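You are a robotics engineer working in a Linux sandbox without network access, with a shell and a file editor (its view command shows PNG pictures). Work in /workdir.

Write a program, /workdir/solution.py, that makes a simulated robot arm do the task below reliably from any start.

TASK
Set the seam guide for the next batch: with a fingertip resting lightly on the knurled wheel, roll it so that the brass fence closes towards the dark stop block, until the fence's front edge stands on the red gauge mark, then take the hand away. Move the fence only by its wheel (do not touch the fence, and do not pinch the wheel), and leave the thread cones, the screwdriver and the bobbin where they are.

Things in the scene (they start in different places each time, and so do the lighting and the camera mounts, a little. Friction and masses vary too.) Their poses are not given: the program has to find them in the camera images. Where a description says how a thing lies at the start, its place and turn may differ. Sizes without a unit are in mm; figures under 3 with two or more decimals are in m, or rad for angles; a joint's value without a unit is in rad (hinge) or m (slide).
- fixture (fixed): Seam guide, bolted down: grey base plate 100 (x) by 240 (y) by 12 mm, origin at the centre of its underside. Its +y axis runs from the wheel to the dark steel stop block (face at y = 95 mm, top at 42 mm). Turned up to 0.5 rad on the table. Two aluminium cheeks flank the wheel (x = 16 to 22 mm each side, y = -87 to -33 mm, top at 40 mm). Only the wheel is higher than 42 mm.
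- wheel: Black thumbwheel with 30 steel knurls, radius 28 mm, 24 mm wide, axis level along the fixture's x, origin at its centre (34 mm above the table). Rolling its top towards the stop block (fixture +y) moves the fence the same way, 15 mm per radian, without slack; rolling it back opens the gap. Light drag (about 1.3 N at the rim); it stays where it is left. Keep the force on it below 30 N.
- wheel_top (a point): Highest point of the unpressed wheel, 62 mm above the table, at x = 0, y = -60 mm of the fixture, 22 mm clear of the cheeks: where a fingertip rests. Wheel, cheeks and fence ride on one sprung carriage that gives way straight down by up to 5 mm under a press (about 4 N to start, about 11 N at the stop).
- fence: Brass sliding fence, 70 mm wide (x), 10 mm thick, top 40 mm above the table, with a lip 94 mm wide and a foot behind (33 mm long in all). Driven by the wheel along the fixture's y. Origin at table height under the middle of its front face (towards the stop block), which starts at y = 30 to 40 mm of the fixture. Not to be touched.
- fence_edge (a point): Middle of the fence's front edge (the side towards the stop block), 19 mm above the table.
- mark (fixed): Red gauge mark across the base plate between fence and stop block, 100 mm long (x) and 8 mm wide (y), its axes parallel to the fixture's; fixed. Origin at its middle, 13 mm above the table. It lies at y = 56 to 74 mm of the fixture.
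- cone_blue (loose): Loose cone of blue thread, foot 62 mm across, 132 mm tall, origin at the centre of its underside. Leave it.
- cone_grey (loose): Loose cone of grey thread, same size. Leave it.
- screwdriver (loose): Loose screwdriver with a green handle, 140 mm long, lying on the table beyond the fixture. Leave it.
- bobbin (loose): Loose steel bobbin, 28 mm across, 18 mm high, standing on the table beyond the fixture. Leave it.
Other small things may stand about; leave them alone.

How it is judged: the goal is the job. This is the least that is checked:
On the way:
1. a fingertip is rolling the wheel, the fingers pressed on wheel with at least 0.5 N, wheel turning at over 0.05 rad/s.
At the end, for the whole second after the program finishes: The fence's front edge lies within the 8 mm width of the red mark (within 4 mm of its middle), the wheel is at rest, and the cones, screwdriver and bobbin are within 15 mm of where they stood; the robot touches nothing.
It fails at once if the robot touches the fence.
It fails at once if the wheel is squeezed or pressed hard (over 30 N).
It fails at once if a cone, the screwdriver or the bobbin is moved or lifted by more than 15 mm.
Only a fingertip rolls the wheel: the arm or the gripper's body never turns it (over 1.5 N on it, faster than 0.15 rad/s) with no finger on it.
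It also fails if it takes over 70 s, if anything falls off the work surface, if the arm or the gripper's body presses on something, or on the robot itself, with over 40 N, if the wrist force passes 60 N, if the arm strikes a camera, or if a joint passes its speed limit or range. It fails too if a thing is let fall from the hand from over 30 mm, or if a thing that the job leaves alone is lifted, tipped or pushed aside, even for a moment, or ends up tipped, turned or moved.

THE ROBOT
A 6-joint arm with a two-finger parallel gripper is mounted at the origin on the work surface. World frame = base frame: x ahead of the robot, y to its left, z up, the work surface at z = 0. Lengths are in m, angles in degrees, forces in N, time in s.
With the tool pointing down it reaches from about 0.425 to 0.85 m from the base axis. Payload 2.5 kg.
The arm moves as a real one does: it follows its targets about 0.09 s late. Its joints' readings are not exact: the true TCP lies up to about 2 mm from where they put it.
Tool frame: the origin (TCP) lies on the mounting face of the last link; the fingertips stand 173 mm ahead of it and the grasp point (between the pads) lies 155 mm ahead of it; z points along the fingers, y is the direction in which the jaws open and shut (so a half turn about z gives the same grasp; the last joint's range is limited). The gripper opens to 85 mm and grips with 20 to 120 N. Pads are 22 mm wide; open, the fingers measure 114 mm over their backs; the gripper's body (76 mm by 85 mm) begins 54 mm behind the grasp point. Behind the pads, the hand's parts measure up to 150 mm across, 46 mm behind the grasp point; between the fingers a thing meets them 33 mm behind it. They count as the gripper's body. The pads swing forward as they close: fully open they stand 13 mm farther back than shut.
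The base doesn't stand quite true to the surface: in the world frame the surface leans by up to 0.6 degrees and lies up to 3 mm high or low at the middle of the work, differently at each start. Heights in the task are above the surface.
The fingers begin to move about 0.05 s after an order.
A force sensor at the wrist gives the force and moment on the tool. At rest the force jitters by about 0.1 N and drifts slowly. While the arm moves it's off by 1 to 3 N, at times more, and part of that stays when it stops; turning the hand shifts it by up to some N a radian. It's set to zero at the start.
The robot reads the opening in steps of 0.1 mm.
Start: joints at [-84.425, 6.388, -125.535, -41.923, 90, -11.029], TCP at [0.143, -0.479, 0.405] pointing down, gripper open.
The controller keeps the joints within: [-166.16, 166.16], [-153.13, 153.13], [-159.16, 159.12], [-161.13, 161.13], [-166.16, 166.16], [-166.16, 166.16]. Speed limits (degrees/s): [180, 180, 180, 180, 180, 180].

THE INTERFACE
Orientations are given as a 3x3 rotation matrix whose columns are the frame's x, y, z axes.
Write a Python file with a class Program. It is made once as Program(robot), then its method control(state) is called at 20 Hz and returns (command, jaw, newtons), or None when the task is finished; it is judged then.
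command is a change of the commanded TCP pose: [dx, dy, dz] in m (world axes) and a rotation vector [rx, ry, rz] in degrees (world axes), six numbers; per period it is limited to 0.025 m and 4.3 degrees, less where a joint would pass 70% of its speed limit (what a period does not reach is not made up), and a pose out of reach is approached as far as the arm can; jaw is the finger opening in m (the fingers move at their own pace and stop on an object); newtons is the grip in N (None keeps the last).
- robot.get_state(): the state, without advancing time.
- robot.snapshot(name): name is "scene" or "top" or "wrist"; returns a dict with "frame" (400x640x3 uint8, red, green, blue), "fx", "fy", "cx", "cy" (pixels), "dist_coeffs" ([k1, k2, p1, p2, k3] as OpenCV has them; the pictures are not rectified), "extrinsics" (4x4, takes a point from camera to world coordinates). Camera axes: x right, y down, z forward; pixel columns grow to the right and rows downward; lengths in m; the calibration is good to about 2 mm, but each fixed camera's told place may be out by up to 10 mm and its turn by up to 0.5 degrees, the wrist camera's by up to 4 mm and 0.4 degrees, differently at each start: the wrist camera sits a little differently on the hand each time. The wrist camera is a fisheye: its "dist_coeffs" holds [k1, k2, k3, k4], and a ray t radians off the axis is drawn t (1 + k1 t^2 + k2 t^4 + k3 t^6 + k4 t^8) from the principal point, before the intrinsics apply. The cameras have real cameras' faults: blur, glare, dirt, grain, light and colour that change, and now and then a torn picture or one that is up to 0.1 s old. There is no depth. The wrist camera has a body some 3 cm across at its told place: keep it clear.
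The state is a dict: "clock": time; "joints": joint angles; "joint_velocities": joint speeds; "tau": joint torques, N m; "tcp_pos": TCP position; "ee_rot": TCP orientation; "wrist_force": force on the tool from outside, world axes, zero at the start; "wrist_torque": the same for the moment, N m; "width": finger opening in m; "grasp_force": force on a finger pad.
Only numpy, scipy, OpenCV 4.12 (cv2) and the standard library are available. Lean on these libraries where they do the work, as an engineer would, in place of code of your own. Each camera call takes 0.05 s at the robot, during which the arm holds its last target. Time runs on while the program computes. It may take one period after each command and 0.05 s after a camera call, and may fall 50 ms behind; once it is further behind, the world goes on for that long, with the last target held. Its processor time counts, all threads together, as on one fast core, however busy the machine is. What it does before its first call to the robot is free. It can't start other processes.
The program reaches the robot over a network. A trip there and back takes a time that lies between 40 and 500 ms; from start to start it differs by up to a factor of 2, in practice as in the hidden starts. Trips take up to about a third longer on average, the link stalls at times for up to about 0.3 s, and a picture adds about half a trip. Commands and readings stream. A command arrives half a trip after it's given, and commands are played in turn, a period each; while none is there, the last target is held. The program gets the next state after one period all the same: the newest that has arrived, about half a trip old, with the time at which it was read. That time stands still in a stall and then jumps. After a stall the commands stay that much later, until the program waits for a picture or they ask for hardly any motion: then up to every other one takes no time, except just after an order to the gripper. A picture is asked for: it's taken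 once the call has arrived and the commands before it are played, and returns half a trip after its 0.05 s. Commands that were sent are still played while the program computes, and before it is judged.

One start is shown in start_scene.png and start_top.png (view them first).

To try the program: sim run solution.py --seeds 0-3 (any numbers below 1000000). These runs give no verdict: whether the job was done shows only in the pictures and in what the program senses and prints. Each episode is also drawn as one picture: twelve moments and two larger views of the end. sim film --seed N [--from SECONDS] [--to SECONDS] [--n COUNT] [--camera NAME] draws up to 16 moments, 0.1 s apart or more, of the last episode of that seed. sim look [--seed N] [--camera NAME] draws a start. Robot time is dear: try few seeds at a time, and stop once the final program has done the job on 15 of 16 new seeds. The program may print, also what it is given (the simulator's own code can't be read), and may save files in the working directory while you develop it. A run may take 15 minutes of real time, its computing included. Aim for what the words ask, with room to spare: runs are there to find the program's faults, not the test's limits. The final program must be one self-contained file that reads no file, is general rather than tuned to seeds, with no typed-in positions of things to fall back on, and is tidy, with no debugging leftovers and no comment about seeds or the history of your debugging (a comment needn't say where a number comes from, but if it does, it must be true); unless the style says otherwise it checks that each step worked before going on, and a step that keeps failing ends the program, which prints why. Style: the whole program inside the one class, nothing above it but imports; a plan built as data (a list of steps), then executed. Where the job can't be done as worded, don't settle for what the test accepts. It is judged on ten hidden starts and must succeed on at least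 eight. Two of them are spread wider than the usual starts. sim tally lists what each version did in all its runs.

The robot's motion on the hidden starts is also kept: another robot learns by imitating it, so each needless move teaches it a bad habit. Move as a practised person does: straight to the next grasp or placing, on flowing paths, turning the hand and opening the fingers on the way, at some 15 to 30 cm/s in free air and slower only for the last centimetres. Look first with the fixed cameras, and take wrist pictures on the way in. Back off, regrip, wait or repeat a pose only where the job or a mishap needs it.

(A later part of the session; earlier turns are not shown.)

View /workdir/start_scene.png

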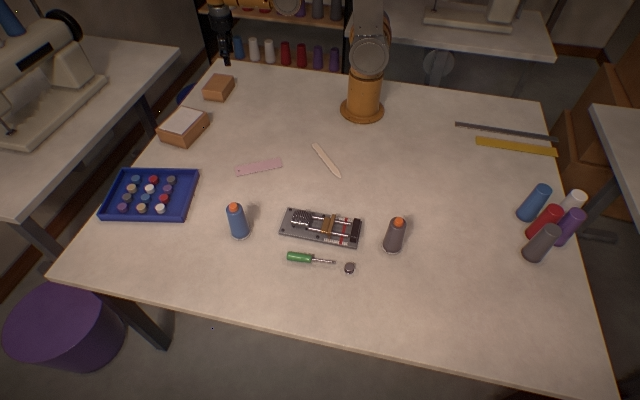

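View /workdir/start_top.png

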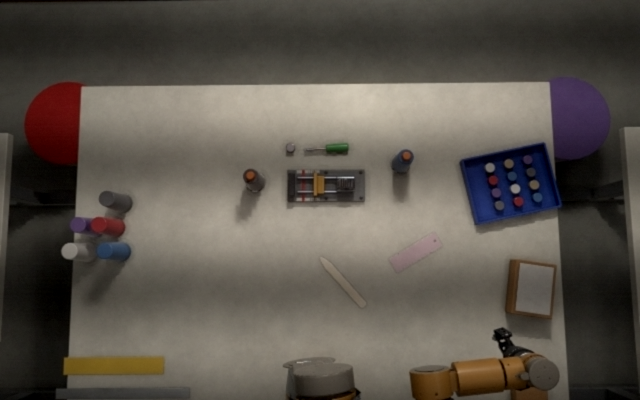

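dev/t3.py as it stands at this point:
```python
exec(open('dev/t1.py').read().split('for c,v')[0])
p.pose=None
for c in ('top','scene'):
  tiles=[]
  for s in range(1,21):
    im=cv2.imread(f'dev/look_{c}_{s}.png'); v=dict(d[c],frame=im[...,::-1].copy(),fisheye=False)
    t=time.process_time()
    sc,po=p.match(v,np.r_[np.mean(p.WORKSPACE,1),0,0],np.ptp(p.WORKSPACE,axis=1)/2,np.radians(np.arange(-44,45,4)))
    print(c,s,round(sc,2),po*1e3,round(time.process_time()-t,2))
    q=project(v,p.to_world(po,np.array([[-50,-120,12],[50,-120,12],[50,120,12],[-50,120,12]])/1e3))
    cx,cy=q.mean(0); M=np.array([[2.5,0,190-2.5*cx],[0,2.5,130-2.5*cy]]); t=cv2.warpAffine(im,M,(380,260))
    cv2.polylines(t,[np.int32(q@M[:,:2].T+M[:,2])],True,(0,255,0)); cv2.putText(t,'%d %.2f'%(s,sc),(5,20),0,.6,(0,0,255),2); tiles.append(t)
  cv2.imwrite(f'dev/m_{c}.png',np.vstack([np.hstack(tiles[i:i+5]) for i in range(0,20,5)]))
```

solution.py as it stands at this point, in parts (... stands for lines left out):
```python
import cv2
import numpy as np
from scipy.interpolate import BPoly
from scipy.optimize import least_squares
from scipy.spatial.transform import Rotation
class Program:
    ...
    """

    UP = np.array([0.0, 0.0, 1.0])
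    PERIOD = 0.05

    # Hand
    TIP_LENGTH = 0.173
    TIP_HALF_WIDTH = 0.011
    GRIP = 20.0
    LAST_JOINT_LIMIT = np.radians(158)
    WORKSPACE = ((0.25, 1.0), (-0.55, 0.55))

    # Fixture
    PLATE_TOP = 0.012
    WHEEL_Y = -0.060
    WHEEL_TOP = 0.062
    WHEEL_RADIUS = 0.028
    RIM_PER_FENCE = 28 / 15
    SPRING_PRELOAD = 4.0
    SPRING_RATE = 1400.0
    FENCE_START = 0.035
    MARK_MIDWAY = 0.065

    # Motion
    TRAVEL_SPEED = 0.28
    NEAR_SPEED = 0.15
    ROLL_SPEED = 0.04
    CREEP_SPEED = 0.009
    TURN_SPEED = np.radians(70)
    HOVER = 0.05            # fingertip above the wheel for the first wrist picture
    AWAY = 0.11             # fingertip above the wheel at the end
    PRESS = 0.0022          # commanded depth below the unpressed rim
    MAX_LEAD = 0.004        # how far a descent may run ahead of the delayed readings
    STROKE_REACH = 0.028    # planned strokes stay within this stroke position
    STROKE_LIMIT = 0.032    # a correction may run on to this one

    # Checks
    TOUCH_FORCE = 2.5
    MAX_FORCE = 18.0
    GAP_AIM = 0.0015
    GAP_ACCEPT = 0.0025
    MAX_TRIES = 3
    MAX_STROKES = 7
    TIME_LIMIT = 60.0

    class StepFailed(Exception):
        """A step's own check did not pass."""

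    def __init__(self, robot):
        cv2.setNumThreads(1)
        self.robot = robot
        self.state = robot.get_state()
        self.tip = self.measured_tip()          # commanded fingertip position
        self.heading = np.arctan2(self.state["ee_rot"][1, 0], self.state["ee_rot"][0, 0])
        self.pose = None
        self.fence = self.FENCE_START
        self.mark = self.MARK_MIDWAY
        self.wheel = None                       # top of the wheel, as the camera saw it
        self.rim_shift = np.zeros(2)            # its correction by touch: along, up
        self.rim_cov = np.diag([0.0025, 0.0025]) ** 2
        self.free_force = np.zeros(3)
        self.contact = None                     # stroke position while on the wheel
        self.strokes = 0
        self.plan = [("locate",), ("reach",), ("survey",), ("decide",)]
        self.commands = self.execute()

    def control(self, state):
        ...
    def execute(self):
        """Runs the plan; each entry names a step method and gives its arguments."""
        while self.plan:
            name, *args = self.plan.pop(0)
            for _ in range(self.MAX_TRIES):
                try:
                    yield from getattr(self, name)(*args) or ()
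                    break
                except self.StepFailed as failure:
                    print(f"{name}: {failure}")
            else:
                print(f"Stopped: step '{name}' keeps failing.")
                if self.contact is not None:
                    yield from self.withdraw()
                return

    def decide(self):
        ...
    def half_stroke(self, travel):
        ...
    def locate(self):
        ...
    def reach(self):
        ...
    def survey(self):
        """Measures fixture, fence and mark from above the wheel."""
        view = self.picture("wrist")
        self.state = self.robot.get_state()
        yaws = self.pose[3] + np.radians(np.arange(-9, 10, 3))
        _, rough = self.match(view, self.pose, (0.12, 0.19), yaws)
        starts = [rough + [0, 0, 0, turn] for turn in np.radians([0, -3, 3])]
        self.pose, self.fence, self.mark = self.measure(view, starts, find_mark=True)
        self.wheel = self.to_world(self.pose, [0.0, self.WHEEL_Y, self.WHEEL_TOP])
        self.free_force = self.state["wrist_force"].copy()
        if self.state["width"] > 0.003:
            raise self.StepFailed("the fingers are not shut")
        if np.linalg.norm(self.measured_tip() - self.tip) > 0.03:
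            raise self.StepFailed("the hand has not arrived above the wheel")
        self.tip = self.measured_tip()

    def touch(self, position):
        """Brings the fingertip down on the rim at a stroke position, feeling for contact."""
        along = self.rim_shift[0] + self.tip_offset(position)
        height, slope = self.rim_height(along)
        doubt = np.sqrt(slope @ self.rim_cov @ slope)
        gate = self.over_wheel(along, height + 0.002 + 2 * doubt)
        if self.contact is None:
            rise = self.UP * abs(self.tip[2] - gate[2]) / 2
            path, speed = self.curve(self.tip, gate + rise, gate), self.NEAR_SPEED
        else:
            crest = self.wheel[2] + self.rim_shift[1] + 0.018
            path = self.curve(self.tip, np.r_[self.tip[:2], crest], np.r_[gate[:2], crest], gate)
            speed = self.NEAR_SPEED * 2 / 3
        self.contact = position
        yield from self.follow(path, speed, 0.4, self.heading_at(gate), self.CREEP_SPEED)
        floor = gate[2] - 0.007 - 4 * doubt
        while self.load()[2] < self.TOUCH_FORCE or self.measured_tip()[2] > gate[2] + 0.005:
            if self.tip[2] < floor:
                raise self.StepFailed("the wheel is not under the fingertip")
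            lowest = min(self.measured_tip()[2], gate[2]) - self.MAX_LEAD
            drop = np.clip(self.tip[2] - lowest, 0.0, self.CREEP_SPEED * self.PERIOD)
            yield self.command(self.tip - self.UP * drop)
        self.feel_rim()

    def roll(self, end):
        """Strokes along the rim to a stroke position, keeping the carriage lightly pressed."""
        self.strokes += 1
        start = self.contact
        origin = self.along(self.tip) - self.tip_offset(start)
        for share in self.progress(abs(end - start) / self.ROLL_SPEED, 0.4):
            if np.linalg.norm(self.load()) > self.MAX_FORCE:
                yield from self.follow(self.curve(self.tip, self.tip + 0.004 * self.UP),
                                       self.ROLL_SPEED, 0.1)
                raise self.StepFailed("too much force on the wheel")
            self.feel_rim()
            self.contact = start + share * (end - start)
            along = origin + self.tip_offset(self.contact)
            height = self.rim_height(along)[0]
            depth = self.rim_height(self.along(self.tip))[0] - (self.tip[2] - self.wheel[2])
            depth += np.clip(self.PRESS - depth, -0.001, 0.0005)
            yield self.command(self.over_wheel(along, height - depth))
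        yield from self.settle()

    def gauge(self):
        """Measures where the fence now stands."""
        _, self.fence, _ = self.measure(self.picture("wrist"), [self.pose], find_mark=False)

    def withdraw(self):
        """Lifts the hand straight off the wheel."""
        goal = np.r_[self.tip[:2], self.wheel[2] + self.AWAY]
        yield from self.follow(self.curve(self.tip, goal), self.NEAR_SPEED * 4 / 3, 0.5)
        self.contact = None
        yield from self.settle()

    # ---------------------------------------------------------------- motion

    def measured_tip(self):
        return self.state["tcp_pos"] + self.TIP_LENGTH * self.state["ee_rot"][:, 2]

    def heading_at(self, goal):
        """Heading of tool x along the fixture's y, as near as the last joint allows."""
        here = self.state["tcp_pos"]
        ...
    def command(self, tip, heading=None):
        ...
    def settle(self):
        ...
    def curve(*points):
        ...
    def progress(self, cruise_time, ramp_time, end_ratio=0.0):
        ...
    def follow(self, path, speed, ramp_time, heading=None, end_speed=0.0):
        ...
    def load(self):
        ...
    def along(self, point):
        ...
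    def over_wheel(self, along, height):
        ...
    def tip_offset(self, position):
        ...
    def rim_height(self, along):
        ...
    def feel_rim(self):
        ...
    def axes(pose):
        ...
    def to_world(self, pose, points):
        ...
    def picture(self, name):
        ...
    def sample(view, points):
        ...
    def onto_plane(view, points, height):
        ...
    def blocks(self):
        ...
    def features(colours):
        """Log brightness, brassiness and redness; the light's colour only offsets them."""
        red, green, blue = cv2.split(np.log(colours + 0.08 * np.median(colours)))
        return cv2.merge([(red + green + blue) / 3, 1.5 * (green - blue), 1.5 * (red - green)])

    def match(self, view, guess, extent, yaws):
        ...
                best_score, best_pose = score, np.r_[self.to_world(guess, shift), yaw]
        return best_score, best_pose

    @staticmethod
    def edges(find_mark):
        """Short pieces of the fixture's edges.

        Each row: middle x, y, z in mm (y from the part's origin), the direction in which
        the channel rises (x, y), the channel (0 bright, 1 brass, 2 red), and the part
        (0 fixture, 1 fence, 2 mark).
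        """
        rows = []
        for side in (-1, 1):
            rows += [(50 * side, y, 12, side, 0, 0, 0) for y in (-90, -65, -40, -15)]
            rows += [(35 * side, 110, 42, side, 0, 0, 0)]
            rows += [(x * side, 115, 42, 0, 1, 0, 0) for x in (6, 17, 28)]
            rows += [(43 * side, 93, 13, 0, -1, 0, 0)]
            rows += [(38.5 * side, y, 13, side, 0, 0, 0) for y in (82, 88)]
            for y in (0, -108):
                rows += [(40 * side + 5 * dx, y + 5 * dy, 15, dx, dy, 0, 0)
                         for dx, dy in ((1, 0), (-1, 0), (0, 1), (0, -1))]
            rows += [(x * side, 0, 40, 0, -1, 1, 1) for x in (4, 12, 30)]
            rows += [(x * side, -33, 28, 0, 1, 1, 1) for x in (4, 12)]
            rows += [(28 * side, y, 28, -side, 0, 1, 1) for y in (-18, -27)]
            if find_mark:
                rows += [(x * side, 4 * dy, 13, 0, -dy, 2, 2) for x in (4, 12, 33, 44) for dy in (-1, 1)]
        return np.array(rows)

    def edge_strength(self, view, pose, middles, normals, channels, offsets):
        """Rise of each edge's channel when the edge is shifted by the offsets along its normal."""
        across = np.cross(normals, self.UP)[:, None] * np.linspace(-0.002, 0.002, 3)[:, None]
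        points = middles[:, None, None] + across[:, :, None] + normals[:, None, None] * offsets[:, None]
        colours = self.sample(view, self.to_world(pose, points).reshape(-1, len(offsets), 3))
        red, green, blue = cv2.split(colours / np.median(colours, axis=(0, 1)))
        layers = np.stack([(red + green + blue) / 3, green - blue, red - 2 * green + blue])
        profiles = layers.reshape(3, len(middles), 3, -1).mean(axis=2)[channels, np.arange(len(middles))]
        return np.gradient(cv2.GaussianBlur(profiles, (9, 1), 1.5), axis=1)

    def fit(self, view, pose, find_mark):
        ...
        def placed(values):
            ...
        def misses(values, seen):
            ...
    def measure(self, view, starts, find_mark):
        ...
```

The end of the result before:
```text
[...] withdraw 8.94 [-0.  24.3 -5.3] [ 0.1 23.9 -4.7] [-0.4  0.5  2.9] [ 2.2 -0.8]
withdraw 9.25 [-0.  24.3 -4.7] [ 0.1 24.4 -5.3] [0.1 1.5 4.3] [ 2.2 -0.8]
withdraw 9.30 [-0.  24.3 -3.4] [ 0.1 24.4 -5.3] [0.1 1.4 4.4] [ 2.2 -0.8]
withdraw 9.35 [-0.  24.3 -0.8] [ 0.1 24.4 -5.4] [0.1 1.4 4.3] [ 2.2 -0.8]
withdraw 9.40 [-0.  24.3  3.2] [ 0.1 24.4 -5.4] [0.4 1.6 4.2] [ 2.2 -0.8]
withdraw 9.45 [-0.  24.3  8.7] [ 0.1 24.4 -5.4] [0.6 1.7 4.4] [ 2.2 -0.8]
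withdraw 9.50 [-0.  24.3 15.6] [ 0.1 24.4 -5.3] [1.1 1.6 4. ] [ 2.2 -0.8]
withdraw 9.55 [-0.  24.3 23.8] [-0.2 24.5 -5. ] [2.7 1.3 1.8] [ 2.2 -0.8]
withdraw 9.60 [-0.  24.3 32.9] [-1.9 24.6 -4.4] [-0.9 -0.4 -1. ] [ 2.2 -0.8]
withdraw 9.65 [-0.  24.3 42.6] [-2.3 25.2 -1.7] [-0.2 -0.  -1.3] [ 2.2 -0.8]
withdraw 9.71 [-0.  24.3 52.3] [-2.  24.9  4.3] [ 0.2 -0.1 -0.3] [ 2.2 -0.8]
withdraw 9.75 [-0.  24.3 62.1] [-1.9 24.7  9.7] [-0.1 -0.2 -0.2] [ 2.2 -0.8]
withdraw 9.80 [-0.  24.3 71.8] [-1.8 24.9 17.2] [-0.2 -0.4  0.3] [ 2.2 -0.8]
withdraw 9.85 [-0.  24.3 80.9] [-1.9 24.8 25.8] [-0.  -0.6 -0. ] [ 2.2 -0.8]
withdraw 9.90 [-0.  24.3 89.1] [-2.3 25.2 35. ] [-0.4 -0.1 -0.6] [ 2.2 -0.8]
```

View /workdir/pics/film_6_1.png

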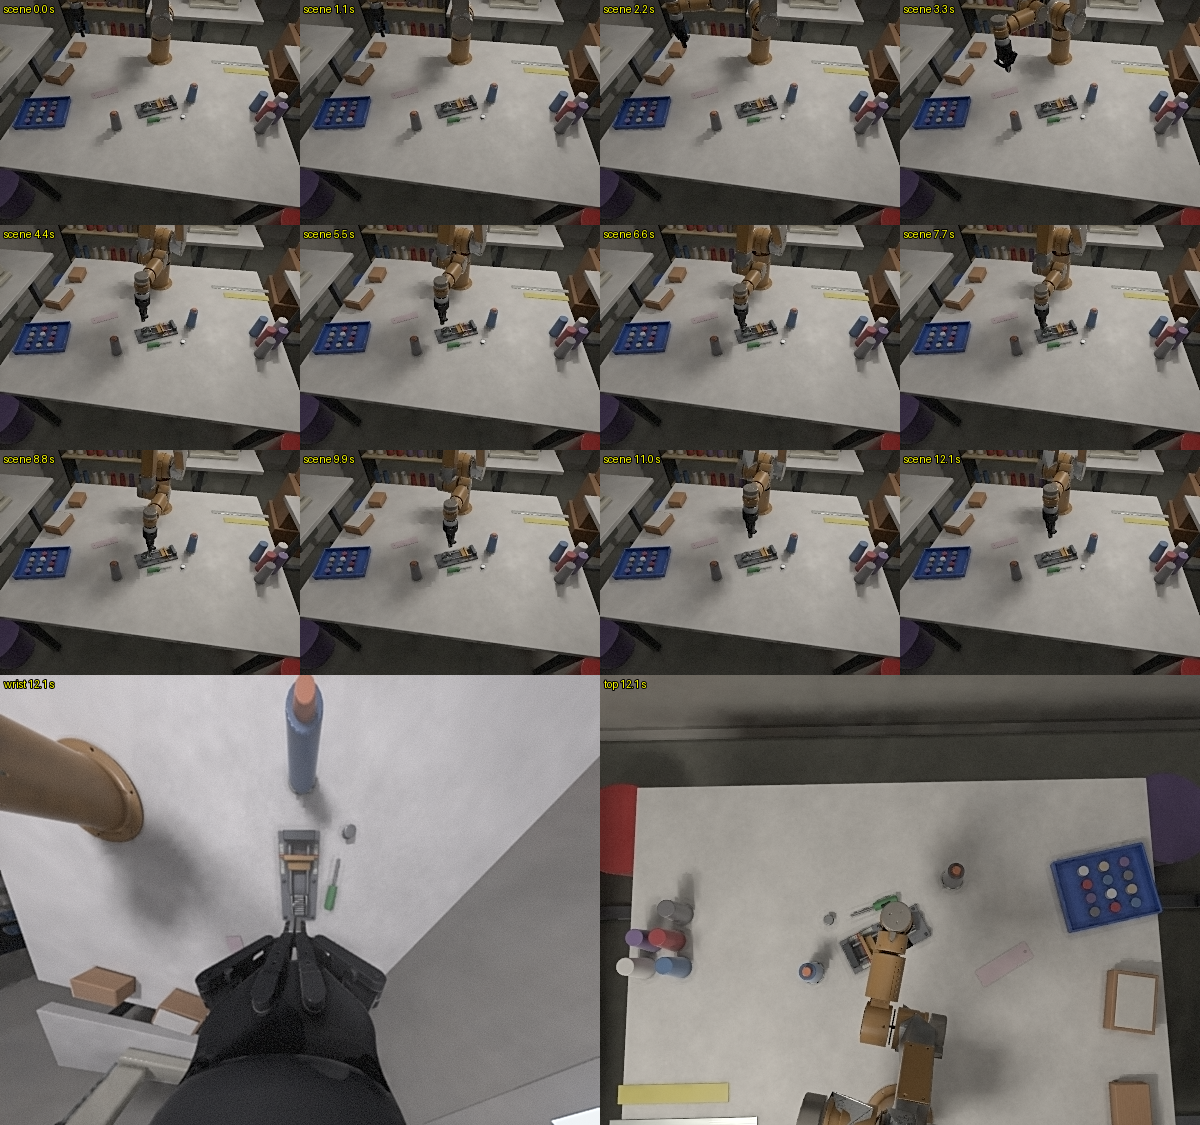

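```bash
cd /workdir; python3 - <<'E'
s=open('solution.py').read()
s=s.replace("TIP_HALF_WIDTH = 0.011","TIP_HALF_WIDTH = 0.008  # of the fingertip's flat end, along the stroke")
s=s.replace("PRESS = 0.0022 ","PRESS = 0.0025 ").replace("STROKE_REACH = 0.028","STROKE_REACH = 0.026").replace("STROKE_LIMIT = 0.032","STROKE_LIMIT = 0.031").replace("GAP_AIM = 0.0015","GAP_AIM = 0.0018")
open('solution.py','w').write(s)
E
python3 dev/mk.py && sim run dev/dbg.py --seeds 2-5
cat > dev/t4.py <<'E'
exec(open('dev/t1.py').read().split('p=Program')[0])
p=Program(R())
v=dict([x for x in pics if x[0]=='wrist'][-1][1],fisheye=True)
for t in (0,-3,3): 
    o=p.fit(v,np.array([.6756,-.0033,0,-.4363+np.radians(t)]),True); print(o[0]*1e3,np.array(o[1])*100)
tiles=[]
for f in sorted(glob.glob('dev/r_*.pkl'))[-int(sys.argv[1]):]:
    log,P,pose,wheel=pickle.load(open(f,'rb')); print(f)
    for n,v,cur,po,mark in P:
        if n!='wrist': continue
        p.mark=mark
        o=p.fit(v,pose,cur=='survey'); print('  ',cur,(o[0]-np.r_[pose,0,0])*1e3,np.array(o[1])*100, 'coarse err',(po-pose)*1e3 if cur=='survey' else '')
        X,Y=np.meshgrid(np.arange(-60,60,.6),np.arange(135,-135,-.6))
        im=p.sample(v,p.to_world(o[0][:4],np.dstack([X,Y,X*0+13])/1e3))[...,::-1].astype('u1').copy()
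        tiles.append(im)
while len(tiles)%9: tiles.append(tiles[0]*0)
cv2.imwrite('dev/a.png',np.vstack([np.hstack(tiles[i:i+9]) for i in range(0,len(tiles),9)]))
E
python3 dev/t4.py 6
```

View /workdir/dev/a.png

```text
seed 2: ran (13.66 s, 0.52 s of it while the program computed)
  peaks (forces smoothed over 0.04 s; joint_speed as a share of its limit): {'wrist_N': 11.06, 'joint_speed': 0.25}
  printed:
    Done: the fence is -0.8 mm from the middle of the mark.
    1799214832161 locate@0.0 reach@0.0 survey@3.8 [f 38.8 m 69.3 z -3.3] decide@4.1 touch -14@4.1 roll 14@6.0 gauge@7.3 [f 54.0 m 69.3 z -2.8] decide@7.3 touch -14@7.3 roll 14@9.1 gauge@10.4 [f 69.1 m 69.3 z -3.0] decide@10.4 withdraw@10.4 gauge@12.0 [f 70.1 m 69.3 z -4.1] decide@12.0
    pose [ 558. -137.   -3. -408.] shift [2.5 0.8] j6 -95
    touch Fz min -1.0 mean 0.9 max 6.6, |F| max 8.6; roll Fz min 4.4 mean 7.0 max 8.6, |F| max 11.1; 
seed 3: ran (13.82 s, 0.42 s of it while the program computed)
  peaks (forces smoothed over 0.04 s; joint_speed as a share of its limit): {'wrist_N': 9.07, 'joint_speed': 0.3}
  printed:
    Done: the fence is +0.3 mm from the middle of the mark.
    1799214832362 locate@0.0 reach@0.0 survey@4.1 [f 36.2 m 64.7 z -3.9] decide@4.4 touch -13@4.4 roll 13@6.3 gauge@7.5 [f 48.7 m 64.7 z -4.3] decide@7.5 touch -15@7.5 roll 15@9.3 gauge@10.6 [f 63.7 m 64.7 z -4.3] decide@10.6 withdraw@10.6 gauge@12.2 [f 64.4 m 64.7 z -3.8] decide@12.2
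    pose [ 460. -153.   -4.   83.] shift [-1.3 -0.8] j6 -129
    touch Fz min -1.0 mean 0.7 max 6.6, |F| max 7.3; roll Fz min 2.7 mean 6.6 max 7.7, |F| max 8.9; 
seed 4: ran (12.66 s, 0.4 s of it while the program computed)
  peaks (forces smoothed over 0.04 s; joint_speed as a share of its limit): {'wrist_N': 10.16, 'joint_speed': 0.19}
  printed:
    Done: the fence is +0.0 mm from the middle of the mark.
    1799214832204 locate@0.0 reach@0.0 survey@4.0 [f 35.2 m 63.5 z -2.0] decide@4.3 touch -13@4.3 roll 13@5.7 gauge@7.0 [f 49.9 m 63.5 z -2.6] decide@7.0 touch -13@7.0 roll 13@8.5 gauge@9.7 [f 63.6 m 63.5 z -2.3] decide@9.7 withdraw@9.7 gauge@11.1 [f 63.5 m 63.5 z -1.9] decide@11.1
    pose [ 599.   43.   -2. -415.] shift [-1.2  4.7] j6 -76
    touch Fz min -0.9 mean 0.9 max 5.4, |F| max 6.1; roll Fz min 2.5 mean 6.2 max 7.8, |F| max 10.2; 
seed 5: ran (10.4 s, 0.32 s of it while the program computed)
  peaks (forces smoothed over 0.04 s; joint_speed as a share of its limit): {'wrist_N': 8.13, 'joint_speed': 0.22}
  printed:
    Done: the fence is -0.8 mm from the middle of the mark.
    1799214832040 locate@0.0 reach@0.0 survey@3.9 [f 38.8 m 63.7 z -4.2] decide@4.1 touch -23@4.1 roll 23@5.6 gauge@7.4 [f 63.7 m 63.7 z -4.4] decide@7.4 withdraw@7.4 gauge@8.8 [f 64.5 m 63.7 z -5.9] decide@8.8
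    pose [ 629.  -40.   -4. -215.] shift [-4.6  1.4] j6 -94
    touch Fz min -1.5 mean -0.2 max 1.0, |F| max 1.6; roll Fz min 3.0 mean 5.0 max 5.8, |F| max 8.0; 
seed 2 drawn, picture: /workdir/pics/film_10_2.png
seed 3 drawn, picture: /workdir/pics/film_10_3.png
seed 4 drawn, picture: /workdir/pics/film_10_4.png
seed 5 drawn, picture: /workdir/pics/film_10_5.png
4 run
[ 671.9   -4.7    1.9 -478.8   39.6   73.2] [ 94.7 100.  100. ]
[ 672.    -4.6    1.8 -479.6   39.5   73.2] [ 97.4 100.  100. ]
[ 672.1   -4.8    2.  -476.8   39.6   73.2] [ 97.4 100.  100. ]
dev/r_1799214768943.pkl
   survey [ 0.1  0.   0.   0.1 34.  73.5] [ 89.5 100.  100. ] coarse err [-0.  -0.1 -2.  -8.5]
   gauge [ 0.5 -0.2 -0.4  1.8 53.3 73.6] [ 78.9 100. ] coarse err 
   gauge [ 0.3 -0.2 -0.5 -2.6 71.4 73.6] [ 86.8 100. ] coarse err 
   gauge [ 0.6 -0.5  0.2  1.4 74.4 73.6] [ 73.7 100. ] coarse err 
   gauge [ 0.1  0.1  1.   0.3 74.3 73.6] [ 89.5 100. ] coarse err 
dev/r_1799214769000.pkl
   survey [-0.   0.  -0.1  1.2 37.3 64. ] [ 92.1 100.  100. ] coarse err [2.8 8.9 0.2 1.4]
   gauge [ 0.1 -0.1  0.4 -2.  64.  64. ] [ 84.2 100. ] coarse err 
   gauge [ 0.1 -0.4 -0.   0.5 64.  64. ] [ 94.7 100. ] coarse err 
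dev/r_1799214832040.pkl
   survey [-0.   0.1 -0.1  0.8 38.7 63.6] [ 97.4 100.  100. ] coarse err [-2.1 -7.8  4.2  5.3]
   gauge [-0.2 -0.2 -0.1  0.9 63.7 63.7] [ 76.3 100. ] coarse err 
   gauge [-0.  -0.2 -1.7  0.2 64.5 63.7] [ 92.1 100. ] coarse err 
dev/r_1799214832161.pkl
   survey [ 0.  -0.1  0.1  0.2 38.7 69.3] [ 94.7 100.  100. ] coarse err [  6.5   8.2   3.3 -11.1]
   gauge [-0.5 -0.6  0.5 -0.7 54.  69.3] [84.2 92.9] coarse err 
   gauge [-0.5 -0.5  0.4 -0.6 69.1 69.3] [84.2 92.9] coarse err 
   gauge [-0.  -0.7 -0.8 -1.8 70.1 69.3] [ 92.1 100. ] coarse err 
dev/r_1799214832204.pkl
   survey [ 0.  -0.  -0.1 -0.2 35.3 63.5] [ 97.4 100.  100. ] coarse err [-11.3  -1.4   2.   -4. ]
   gauge [-0.  -0.2 -0.6 -1.4 49.9 63.5] [ 92.1 100. ] coarse err 
   gauge [ 0.1 -0.3 -0.3  0.7 63.6 63.5] [ 86.8 100. ] coarse err 
   gauge [-0.   0.2  0.1  0.6 63.5 63.5] [ 92.1 100. ] coarse err 
dev/r_1799214832362.pkl
   survey [ 0.  -0.  -0.1 -0.1 36.2 64.8] [ 89.5 100.  100. ] coarse err [  1.5  -7.9   3.9 -13.6]
   gauge [ 0.2  0.4 -0.4  2.  48.7 64.7] [ 81.6 100. ] coarse err 
   gauge [ 0.1  0.2 -0.4  1.7 63.7 64.7] [ 73.7 100. ] coarse err 
   gauge [-0.2  0.   0.1 -1.2 64.4 64.7] [ 89.5 100. ] coarse err
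```

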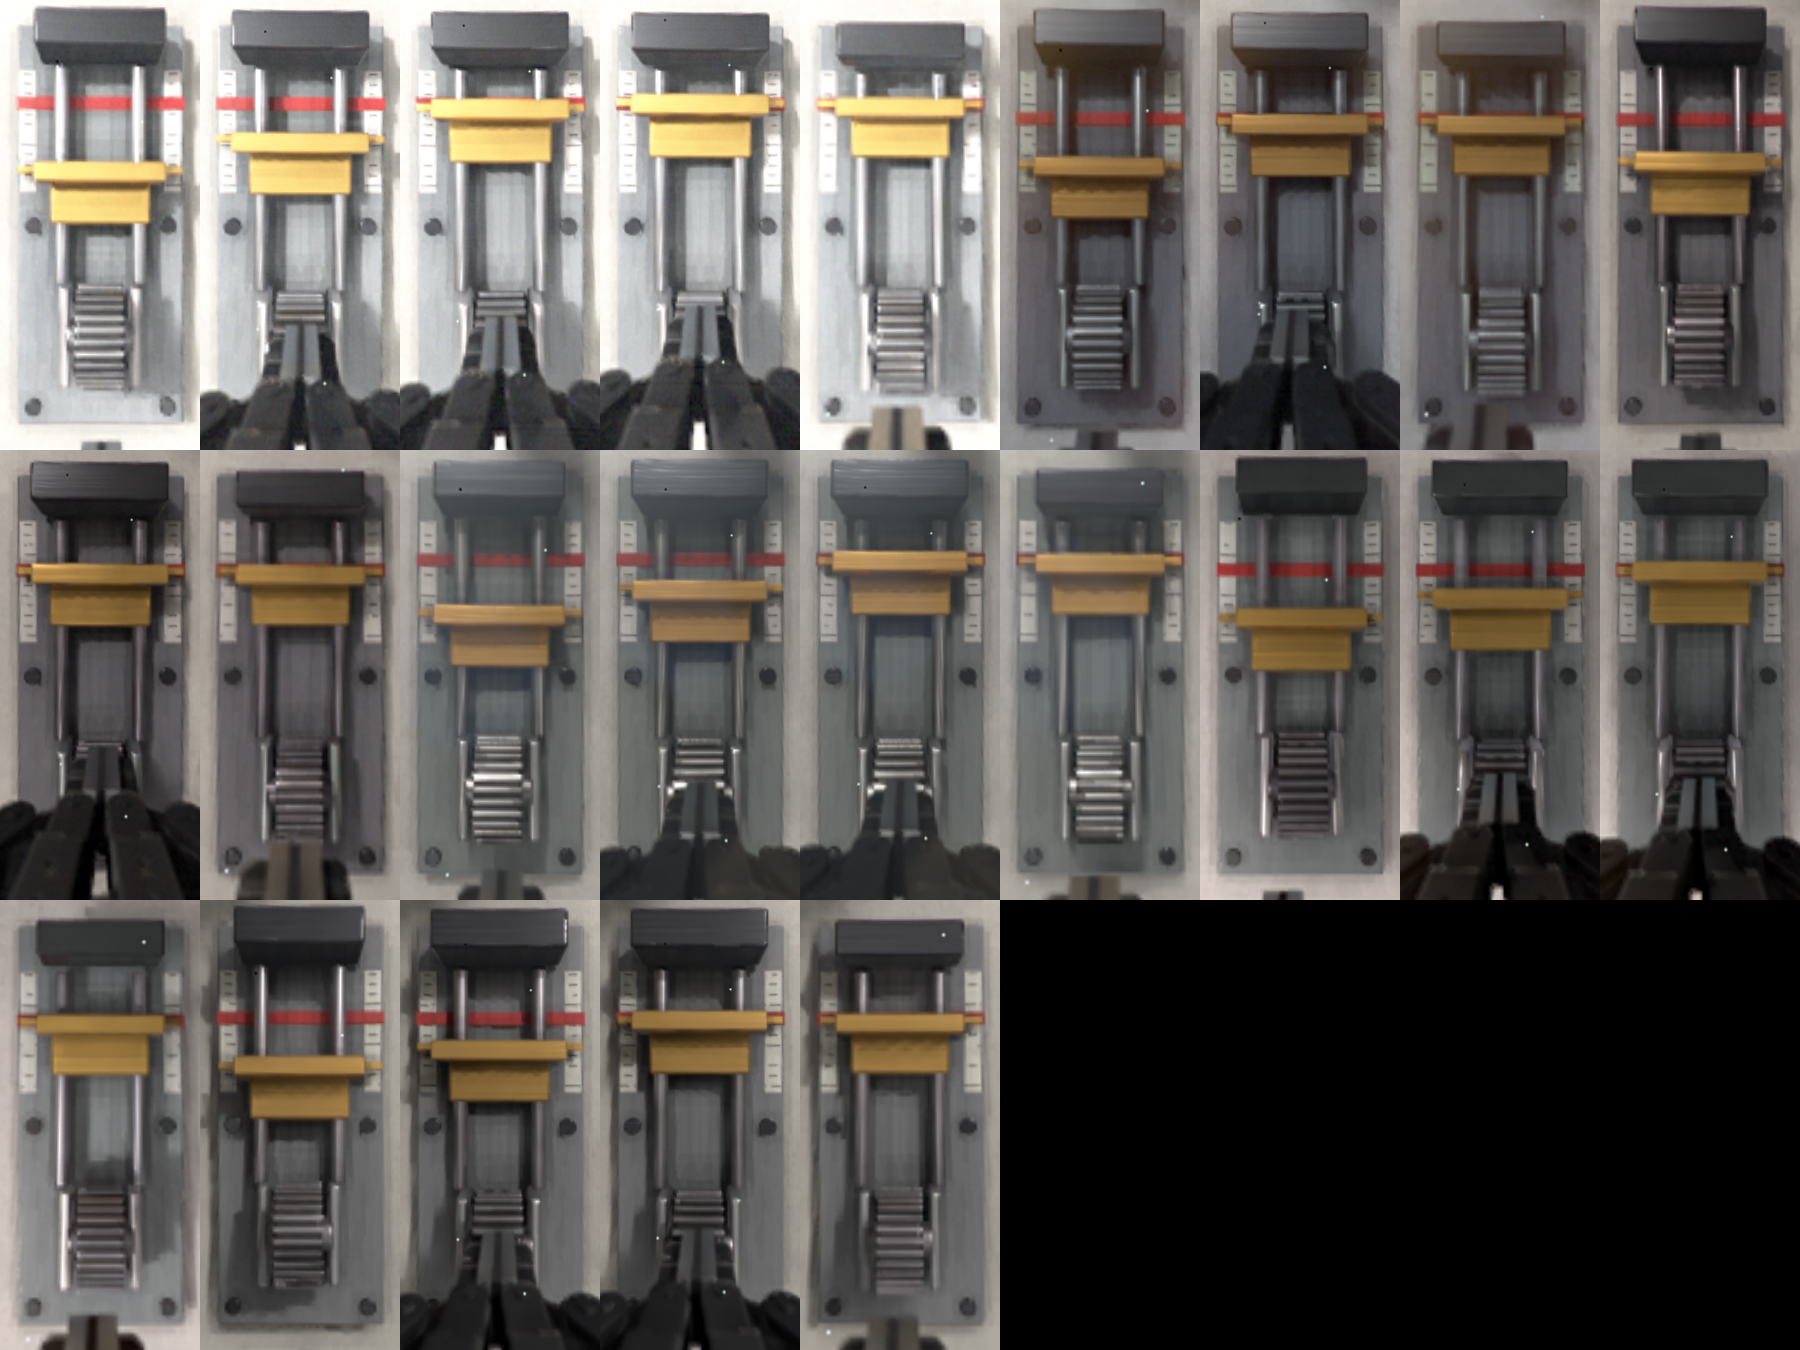

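```bash
cd /workdir; python3 - <<'E'
s=open('solution.py').read()
def rep(a,b):
    global s
    assert s.count(a)==1,a
    s=s.replace(a,b)
rep("MAX_TRIES = 3","MAX_TRIES = 4")
rep("np.diag([0.0025, 0.0025]) ** 2","np.diag([0.003, 0.0025]) ** 2")
rep("        self.strokes = 0\n","        self.strokes = 0\n        self.attempt = 0\n")
rep("            for _ in range(self.MAX_TRIES):\n","            for attempt in range(self.MAX_TRIES):\n                self.attempt = attempt\n")
rep('''        view = self.picture("wrist")
        self.state = self.robot.get_state()
        yaws = self.pose[3] + np.radians(np.arange(-9, 10, 3))
        _, rough = self.match(view, self.pose, (0.12, 0.19), yaws)
        starts = [rough + [0, 0, 0, turn] for turn in np.radians([0, -3, 3])]
''','''        view = yield from self.wrist_picture()
        yaws = self.pose[3] + np.radians(np.arange(-9, 10, 3))
        _, rough = self.match(view, self.pose, (0.12, 0.19), yaws)
        starts = [np.r_[rough[:3], self.pose[3]], self.pose]
        starts += [rough + [0, 0, 0, turn] for turn in np.radians([0, -3, 3])]
''')
rep('''        self.free_force = self.state["wrist_force"].copy()
''','')
rep('''        _, self.fence, _ = self.measure(self.picture("wrist"), [self.pose], find_mark=False)
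''','''        view = yield from self.wrist_picture()
        _, self.fence, _ = self.measure(view, [self.pose], find_mark=False)
''')
rep('''    # ---------------------------------------------------------------- motion
''','''    def wrist_picture(self):
        """Takes a wrist picture, from a new viewpoint if two from here have been no use."""
        if self.attempt >= 2:
            if self.contact is not None:
                yield from self.withdraw()
            else:
                aside = self.axes(self.pose) @ [-0.02, 0.01, 0.02]
                yield from self.follow(self.curve(self.tip, self.tip + aside), self.NEAR_SPEED, 0.3)
                yield from self.settle()
        view = self.picture("wrist")
        self.state = self.robot.get_state()
        if self.contact is None:
            self.free_force = self.state["wrist_force"].copy()
        return view

    # ---------------------------------------------------------------- motion
''')
rep('''            yield self.command(self.over_wheel(along, height - depth))
''','''            yield self.command(self.over_wheel(along, height - depth))
        self.contact += origin - self.rim_shift[0]      # the wheel's place is now better known
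''')
rep("self.rim_shift[1] + 0.018","self.rim_shift[1] + 0.016")
rep("0.08 * np.median(colours)))","0.08 * np.median(colours) + 0.01))")
rep("colours / np.median(colours, axis=(0, 1)))","colours / (np.median(colours, axis=(0, 1)) + 1))")
open('solution.py','w').write(s)
E
cat > dev/t5.py <<'E'
exec(open('dev/t1.py').read().split('p=Program')[0])
rng=np.random.default_rng(0)
p=Program(R())
v=dict([x for x in pics if x[0]=='wrist'][-1][1],fisheye=True); p.locate()
print(p.match(v,p.pose,(.12,.19),p.pose[3]+np.radians(np.arange(-9,10,3)))[1]*1e3)
# false-positive level of the coarse matcher: paint the fixture out
for c in ('top','scene'):
  o=[]
  for s in range(1,21):
    im=cv2.imread(f'dev/look_{c}_{s}.png')[...,::-1].copy(); v=dict(d[c],frame=im,fisheye=False)
    a=(np.r_[np.mean(p.WORKSPACE,1),0,0],np.ptp(p.WORKSPACE,axis=1)/2,np.radians(np.arange(-44,45,4)))
    sc,po=p.match(v,*a); q=project(v,p.to_world(po,np.array([[-70,-140,12],[70,-140,12],[70,140,12],[-70,140,12]])/1e3))
    m=np.zeros(im.shape[:2],'u1'); cv2.fillConvexPoly(m,np.int32(q),255); v['frame']=cv2.inpaint(im,m,3,0)
    o.append(round(p.match(v,*a)[0],2))
  print(c,o)
def spoil(v,k):
    im=v['frame'].astype('f4'); Y,X=np.mgrid[:400,:640]
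    if k=='blur': im=cv2.GaussianBlur(im,(0,0),1.5)
    if k=='noise': im=im*.6+rng.normal(0,7,im.shape)
    if k=='dirt':
        a=.75*np.exp(-((X-rng.uniform(290,350))**2+(Y-rng.uniform(70,200))**2)/2/22**2)[...,None]; im=im*(1-a)+a*rng.choice([60,240])
    if k=='tear':
        r=rng.integers(60,220); im[r:]=np.roll(im[r:],rng.choice([-1,1])*rng.integers(3,20),1)
    if k=='bright': im=im*1.9
    return dict(v,frame=im.clip(0,255).astype('u1'))
for k in ('none','blur','noise','dirt','tear','bright'):
  E=[];G=[];fs=fg=0
  for f in sorted(glob.glob('dev/r_*.pkl')):
    log,P,pose,wheel=pickle.load(open(f,'rb'))
    for n,v,cur,po,mark in P:
      if n!='wrist': continue
      p.mark=mark if cur=='gauge' else .065; p.fence=.035
      ref=p.measure(v,[pose],cur=='survey')
      for i in range(6 if cur=='survey' else 2):
        w=spoil(v,k)
        try:
          if cur=='survey':
            p.pose=pose+rng.uniform(-1,1,4)*[.025,.025,0,.08]; p.pose[2]=0; p.mark=.065; p.fence=.035
            p.picture=lambda n:w; p.tip=p.measured_tip(); d['st']['width']=0
            list(p.survey()); E.append(np.r_[p.pose-ref[0],(p.mark-p.fence)-(ref[2]-ref[1])])
          else: G.append(p.measure(w,[pose],False)[1]-ref[1])
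        except p.StepFailed as e:
          if cur=='survey': fs+=1
          else: fg+=1
  print(k,'survey fail',fs,'/',fs+len(E),'max err',np.abs(E).max(0)*1e3,'gauge fail',fg,'/',fg+len(G),'max %.1f'%(np.abs(G).max()*1e3))
E
python3 dev/t5.py
```

```text
[ 679.6   -2.     0.  -384. ]
top [0.51, 0.37, 0.44, 0.39, 0.48, 0.46, 0.43, 0.44, 0.49, 0.48, 0.61, 0.53, 0.41, 0.51, 0.43, 0.38, 0.44, 0.38, 0.47, 0.57]
scene [0.44, 0.39, 0.33, 0.48, 0.45, 0.39, 0.43, 0.46, 0.44, 0.41, 0.5, 0.37, 0.4, 0.45, 0.39, 0.39, 0.42, 0.34, 0.38, 0.51]
none survey fail 0 / 36 max err [0.1 0.2 0.5 1.5 0.4] gauge fail 0 / 34 max 0.0
blur survey fail 0 / 36 max err [ 0.6  0.9  1.9 15.4  0.7] gauge fail 0 / 34 max 0.5
noise survey fail 0 / 36 max err [ 4.3  3.7 11.2  4.1  1.9] gauge fail 0 / 34 max 0.5
dirt survey fail 0 / 36 max err [ 9.7  3.5  3.2 65.7  0.3] gauge fail 0 / 34 max 0.2
tear survey fail 0 / 36 max err [21.   9.4  4.2 47.3  0.6] gauge fail 9 / 34 max 2.4
bright survey fail 4 / 36 max err [0.5 0.7 1.7 4.3 9.7] gauge fail 4 / 34 max 9.4
```

```bash
cd /workdir; python3 - <<'E'
s=open('solution.py').read()
def rep(a,b):
    global s
    assert s.count(a)==1,a
    s=s.replace(a,b)
rep('''        yaws = self.pose[3] + np.radians(np.arange(-9, 10, 3))
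        _, rough = self.match(view, self.pose, (0.12, 0.19), yaws)
        starts = [np.r_[rough[:3], self.pose[3]], self.pose]
        starts += [rough + [0, 0, 0, turn] for turn in np.radians([0, -3, 3])]
        self.pose, self.fence, self.mark = self.measure(view, starts, find_mark=True)
        self.wheel = self.to_world(self.pose, [0.0, self.WHEEL_Y, self.WHEEL_TOP])
''','''        _, rough = self.match(view, self.pose, (0.12, 0.19), [self.pose[3]])
        starts = [rough + [0, 0, 0, turn] for turn in np.radians([0, -3, 3, -6, 6])]
        self.pose, self.fence, self.mark = self.measure(view, starts, surveying=True)
        self.wheel = self.to_world(self.pose, [0.0, self.WHEEL_Y, self.WHEEL_TOP])
        self.rim_shift, self.rim_cov = np.zeros(2), np.diag(self.WHEEL_DOUBT) ** 2
''')
rep('''        self.rim_shift = np.zeros(2)            # its correction by touch: along, up
        self.rim_cov = np.diag([0.003, 0.0025]) ** 2
''','''        self.rim_shift = None                   # its correction by touch: along, up
        self.rim_cov = None
''')
rep('''    TOUCH_FORCE = 2.5
''','''    WHEEL_DOUBT = (0.003, 0.0025)   # spread of the wheel's seen place: along, up
    TOUCH_FORCE = 2.5
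''')
rep('''feeling for contact."""
''','''feeling for contact."""
        if self.attempt > 0:
            if self.contact is not None:
                yield from self.withdraw()
            yield from self.survey()
''')
s=s.replace("find_mark","surveying")
rep('''        Each row: middle x, y, z in mm (y from the part's origin), the direction in which
        the channel rises (x, y), the channel (0 bright, 1 brass, 2 red), and the part
        (0 fixture, 1 fence, 2 mark).
''','''        Each row: middle x, y, z in mm (y from the part's origin), the direction (x, y) in
        which the part's colour rises, the part (0 fixture, 1 fence, 2 mark), and the
        index in EDGE_GROUPS.  The mark and the rear bolts may be hidden after the survey.
''')
rep("for y in (0, -108):","for y in (0, -108) if surveying else (0,):")
rep("(x * side, -33, 28, 0, 1, 1, 1) for x in (4, 12)]","(x * side, -33, 28, 0, 1, 1, 2) for x in (4, 12)]")
rep("-side, 0, 1, 1) for y in (-18, -27)]","-side, 0, 1, 3) for y in (-18, -27)]")
rep("0, -dy, 2, 2) for x in (4, 12, 33, 44) for dy in (-1, 1)]","0, -dy, 2, 4)\n                         for x in (4, 12, 33, 44) for dy in (-1, 1)]")
rep('''    MARK_MIDWAY = 0.065
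''','''    MARK_MIDWAY = 0.065
    EDGE_GROUPS = ("fixture", "fence's front", "fence's back", "fence's foot", "mark")
''')
a=s.index("    def edge_strength")
s=s[:a]+'''    def edge_strength(self, view, pose, middles, normals, parts, offsets):
        """Rise of colour across each edge when it is shifted by the offsets along its normal."""
        lengthwise = np.cross(normals, self.UP)[:, None] * np.linspace(-0.002, 0.002, 3)[:, None]
        spots = middles[:, None] + lengthwise
        points = spots[:, :, None] + normals[:, None, None] * offsets[:, None]
        colours = self.sample(view, self.to_world(pose, points).reshape(-1, len(offsets), 3))
        colours = colours / (np.median(colours, axis=(0, 1)) + 1)
        colours = colours.reshape(len(middles), 3, -1, 3).mean(axis=1)
        bright, brass, red = (1 / 3, 1 / 3, 1 / 3), (0, 1, -0.75), (1, -2, 1)
        profiles = np.einsum("eoc,ec->eo", colours, np.array([bright, brass, red])[parts])
        return np.gradient(cv2.GaussianBlur(profiles, (9, 1), 1.8), axis=1)

    def fit(self, view, pose, surveying):
        """Fits the edges to a picture.

        Returns the fit's merit, (x, y, z, yaw, fence y, mark y), and the share of each
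        edge group that the picture bears out.
        """
        table = self.edges(surveying)
        middles, (parts, groups) = table[:, :3] / 1000, table[:, 5:].T.astype(int)
        normals = np.c_[table[:, 3:5], np.zeros(len(table))]
        guess = np.r_[pose, 0.055, self.mark]

        def placed(values):
            return middles + np.outer(np.r_[0.0, values[4:]][parts], [0, 1, 0])

        def search(values, span):
            """Each edge's best offset within the span, and its strength there."""
            offsets = np.arange(-span, span + 1e-6, 0.00025)
            strength = self.edge_strength(view, values, placed(values), normals, parts, offsets)
            return offsets[strength.argmax(axis=1)], np.maximum(strength.max(axis=1), 0.0)

        def residuals(values, seen, weights):
            points = self.onto_plane(view, seen, values[2] + middles[:, 2])
            local = (points - values[:3]) @ self.axes(values)
            misses = np.sum((local - placed(values)) * normals, axis=1)
            return np.r_[weights * misses, 0.05 * (values - guess)]

        # The fence and the mark may lie anywhere along their travel: slide their edges over it.
        slide = np.linspace(-0.04, 0.04, 161)
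        for part in (1, 2) if surveying else (1,):
            rows = (parts == part) & (normals[:, 1] != 0)
            forward = np.abs(normals[rows])
            strength = self.edge_strength(view, pose, placed(guess)[rows], forward, parts[rows], slide)
            support = np.sqrt(np.maximum(normals[rows, 1:2] * strength, 0.0)).sum(axis=0)
            guess[3 + part] += slide[support.argmax()]

        values = guess
        for span in (0.006, 0.004, 0.002):
            shifts, strength = search(values, span)
            weights = (np.abs(shifts) < 0.95 * span) * np.minimum(strength / 0.015, 1.0)
            seen = self.to_world(values, placed(values) + normals * shifts[:, None])
            values = least_squares(residuals, values, args=(seen, weights), loss="cauchy",
                                   f_scale=span / 6, x_scale=[1, 1, 3, 10, 1, 1], max_nfev=12).x
        shifts, strength = search(values, 0.0035)
        agree = (np.abs(shifts) < 0.0013) & (strength > 0.003)
        merit = np.sqrt(strength) @ (agree / (1 + (shifts / 0.001) ** 2))
        return merit, values, [agree[groups == group].mean() for group in np.unique(groups)]

    def measure(self, view, starts, surveying):
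        """(pose, fence y, mark y) from the best of the fits begun at these poses."""
        fits = [self.fit(view, start, surveying) for start in starts]
        _, values, shares = max(fits, key=lambda fit: fit[0])
        # A flaw that outlasts a picture is glare or dirt rather than a tear: ask for less.
        needed = 0.7 if self.attempt == 0 else 0.5
        for label, share in zip(self.EDGE_GROUPS, shares):
            if share < needed:
                raise self.StepFailed(f"the {label} is not clear in the wrist picture")
        return values[:4], values[4], values[5]
'''
open('solution.py','w').write(s)
s=open('dev/t5.py').read()
a=s.index('v=dict([x'); b=s.index('def spoil')
s=s[:a]+s[b:]
s=s.replace("for k in ('none'","for k,p.attempt in [(k,a) for a in (0,1) for k in ('none'").replace("'bright'):\n  E","'bright')]:\n  E").replace("      ref=p.measure(v,[pose],cur=='survey')","      o=p.fit(v,pose,cur=='survey')[1]; ref=(o[:4],o[4],o[5])").replace("print(k,","print(k,p.attempt,")
open('dev/t5.py','w').write(s)
s=open('dev/t4.py').read()
a=s.index('v=dict([x'); b=s.index('tiles=[]')
s=s[:a]+s[b:]
s=s.replace("o=p.fit(v,pose,cur=='survey');","o=p.fit(v,pose,cur=='survey')[1:];")
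open('dev/t4.py','w').write(s)
E
time python3 dev/t5.py; python3 dev/t4.py 6
```

```text
none 0 survey fail 0 / 36 max err [0.1 0.1 0.2 1.1 0.2] gauge fail 0 / 34 max 0.0
blur 0 survey fail 0 / 36 max err [0.3 1.1 1.3 2.  0.4] gauge fail 0 / 34 max 0.8
noise 0 survey fail 3 / 36 max err [0.2 0.3 0.5 2.6 0.5] gauge fail 3 / 34 max 0.7
dirt 0 survey fail 0 / 36 max err [0.1 0.1 0.2 1.2 0.3] gauge fail 0 / 34 max 0.3
tear 0 survey fail 15 / 36 max err [17.6  8.2  1.6 26.6  0.2] gauge fail 21 / 34 max 0.2
bright 0 survey fail 6 / 36 max err [0.3 0.7 1.2 1.5 0.3] gauge fail 8 / 34 max 0.6
none 1 survey fail 0 / 36 max err [0.1 0.1 0.2 0.8 0.2] gauge fail 0 / 34 max 0.0
blur 1 survey fail 0 / 36 max err [0.3 1.4 1.5 2.1 0.4] gauge fail 0 / 34 max 0.8
noise 1 survey fail 1 / 36 max err [0.1 0.2 0.5 1.9 0.9] gauge fail 0 / 34 max 0.6
dirt 1 survey fail 0 / 36 max err [0.1 0.1 0.2 1.4 0.2] gauge fail 0 / 34 max 0.4
tear 1 survey fail 3 / 36 max err [25.8 10.   1.8 32.6  0.4] gauge fail 14 / 34 max 1.5
bright 1 survey fail 6 / 36 max err [0.3 0.7 1.2 1.8 0.3] gauge fail 4 / 34 max 0.8
dev/r_1799214768943.pkl
   survey [ 0.   0.  -0.1  0.3 34.  73.6] [ 89.5 100.  100.  100.  100. ] coarse err [-0.  -0.1 -2.  -8.5]
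   gauge [ 0.5 -0.3  0.   0.2 53.4 73.6] [ 86.7 100.  100.  100. ] coarse err 
   gauge [ 0.4 -0.3 -0.3 -1.8 71.4 73.6] [ 90. 100. 100. 100.] coarse err 
   gauge [ 0.5 -0.5  0.1  0.  74.5 73.6] [ 83.3 100.  100.  100. ] coarse err 
   gauge [ 0.1 -0.1  1.5  1.  74.5 73.6] [ 86.7 100.  100.  100. ] coarse err 
dev/r_1799214769000.pkl
   survey [ 0.   0.  -0.1  0.8 37.4 64. ] [ 92.1 100.  100.  100.  100. ] coarse err [2.8 8.9 0.2 1.4]
   gauge [ 0.2 -0.2  0.3 -0.6 63.9 64. ] [100. 100. 100. 100.] coarse err 
   gauge [ 0.4 -0.5  1.6  1.6 64.2 64. ] [100. 100. 100.  75.] coarse err 
dev/r_1799214832040.pkl
   survey [-0.  -0.  -0.   0.1 38.8 63.7] [ 92.1 100.  100.  100.  100. ] coarse err [-2.1 -7.8  4.2  5.3]
   gauge [-0.2 -0.2 -0.2 -0.1 63.7 63.7] [ 93.3 100.  100.  100. ] coarse err 
   gauge [ 0.  -0.4 -1.   1.3 64.6 63.7] [100. 100. 100. 100.] coarse err 
dev/r_1799214832161.pkl
   survey [ 0.  -0.   0.   0.1 38.8 69.2] [ 94.7 100.  100.  100.  100. ] coarse err [  6.5   8.2   3.3 -11.1]
   gauge [-0.4 -0.5  0.4 -0.3 53.9 69.3] [100. 100. 100. 100.] coarse err 
   gauge [-0.5 -0.6  0.5 -0.6 69.1 69.3] [100. 100. 100. 100.] coarse err 
   gauge [-0.1 -0.8  0.3 -1.7 70.  69.3] [100. 100. 100. 100.] coarse err 
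dev/r_1799214832204.pkl
   survey [-0.   0.  -0.   0.3 35.  63.5] [ 97.4 100.  100.  100.  100. ] coarse err [-11.3  -1.4   2.   -4. ]
   gauge [ 0.  -0.2 -0.6 -0.9 49.9 63.5] [100. 100. 100. 100.] coarse err 
   gauge [ 0.1 -0.3 -0.3  0.4 63.4 63.5] [100. 100. 100. 100.] coarse err 
   gauge [ 0.2  0.1 -0.1  2.6 63.2 63.5] [ 76.7 100.  100.  100. ] coarse err 
dev/r_1799214832362.pkl
   survey [ 0.   0.  -0.1  0.4 36.  64.7] [ 89.5 100.  100.  100.  100. ] coarse err [  1.5  -7.9   3.9 -13.6]
   gauge [ 0.2  0.3 -0.1  0.8 48.6 64.7] [ 90. 100. 100. 100.] coarse err 
   gauge [ 0.1 -0.   0.1  0.8 63.7 64.7] [ 90. 100. 100. 100.] coarse err 
   gauge [-0.1 -0.5  1.2 -0.6 64.2 64.7] [ 90. 100. 100. 100.] coarse err 

real	1m13.779s
user	1m13.209s
sys	0m1.048s
```

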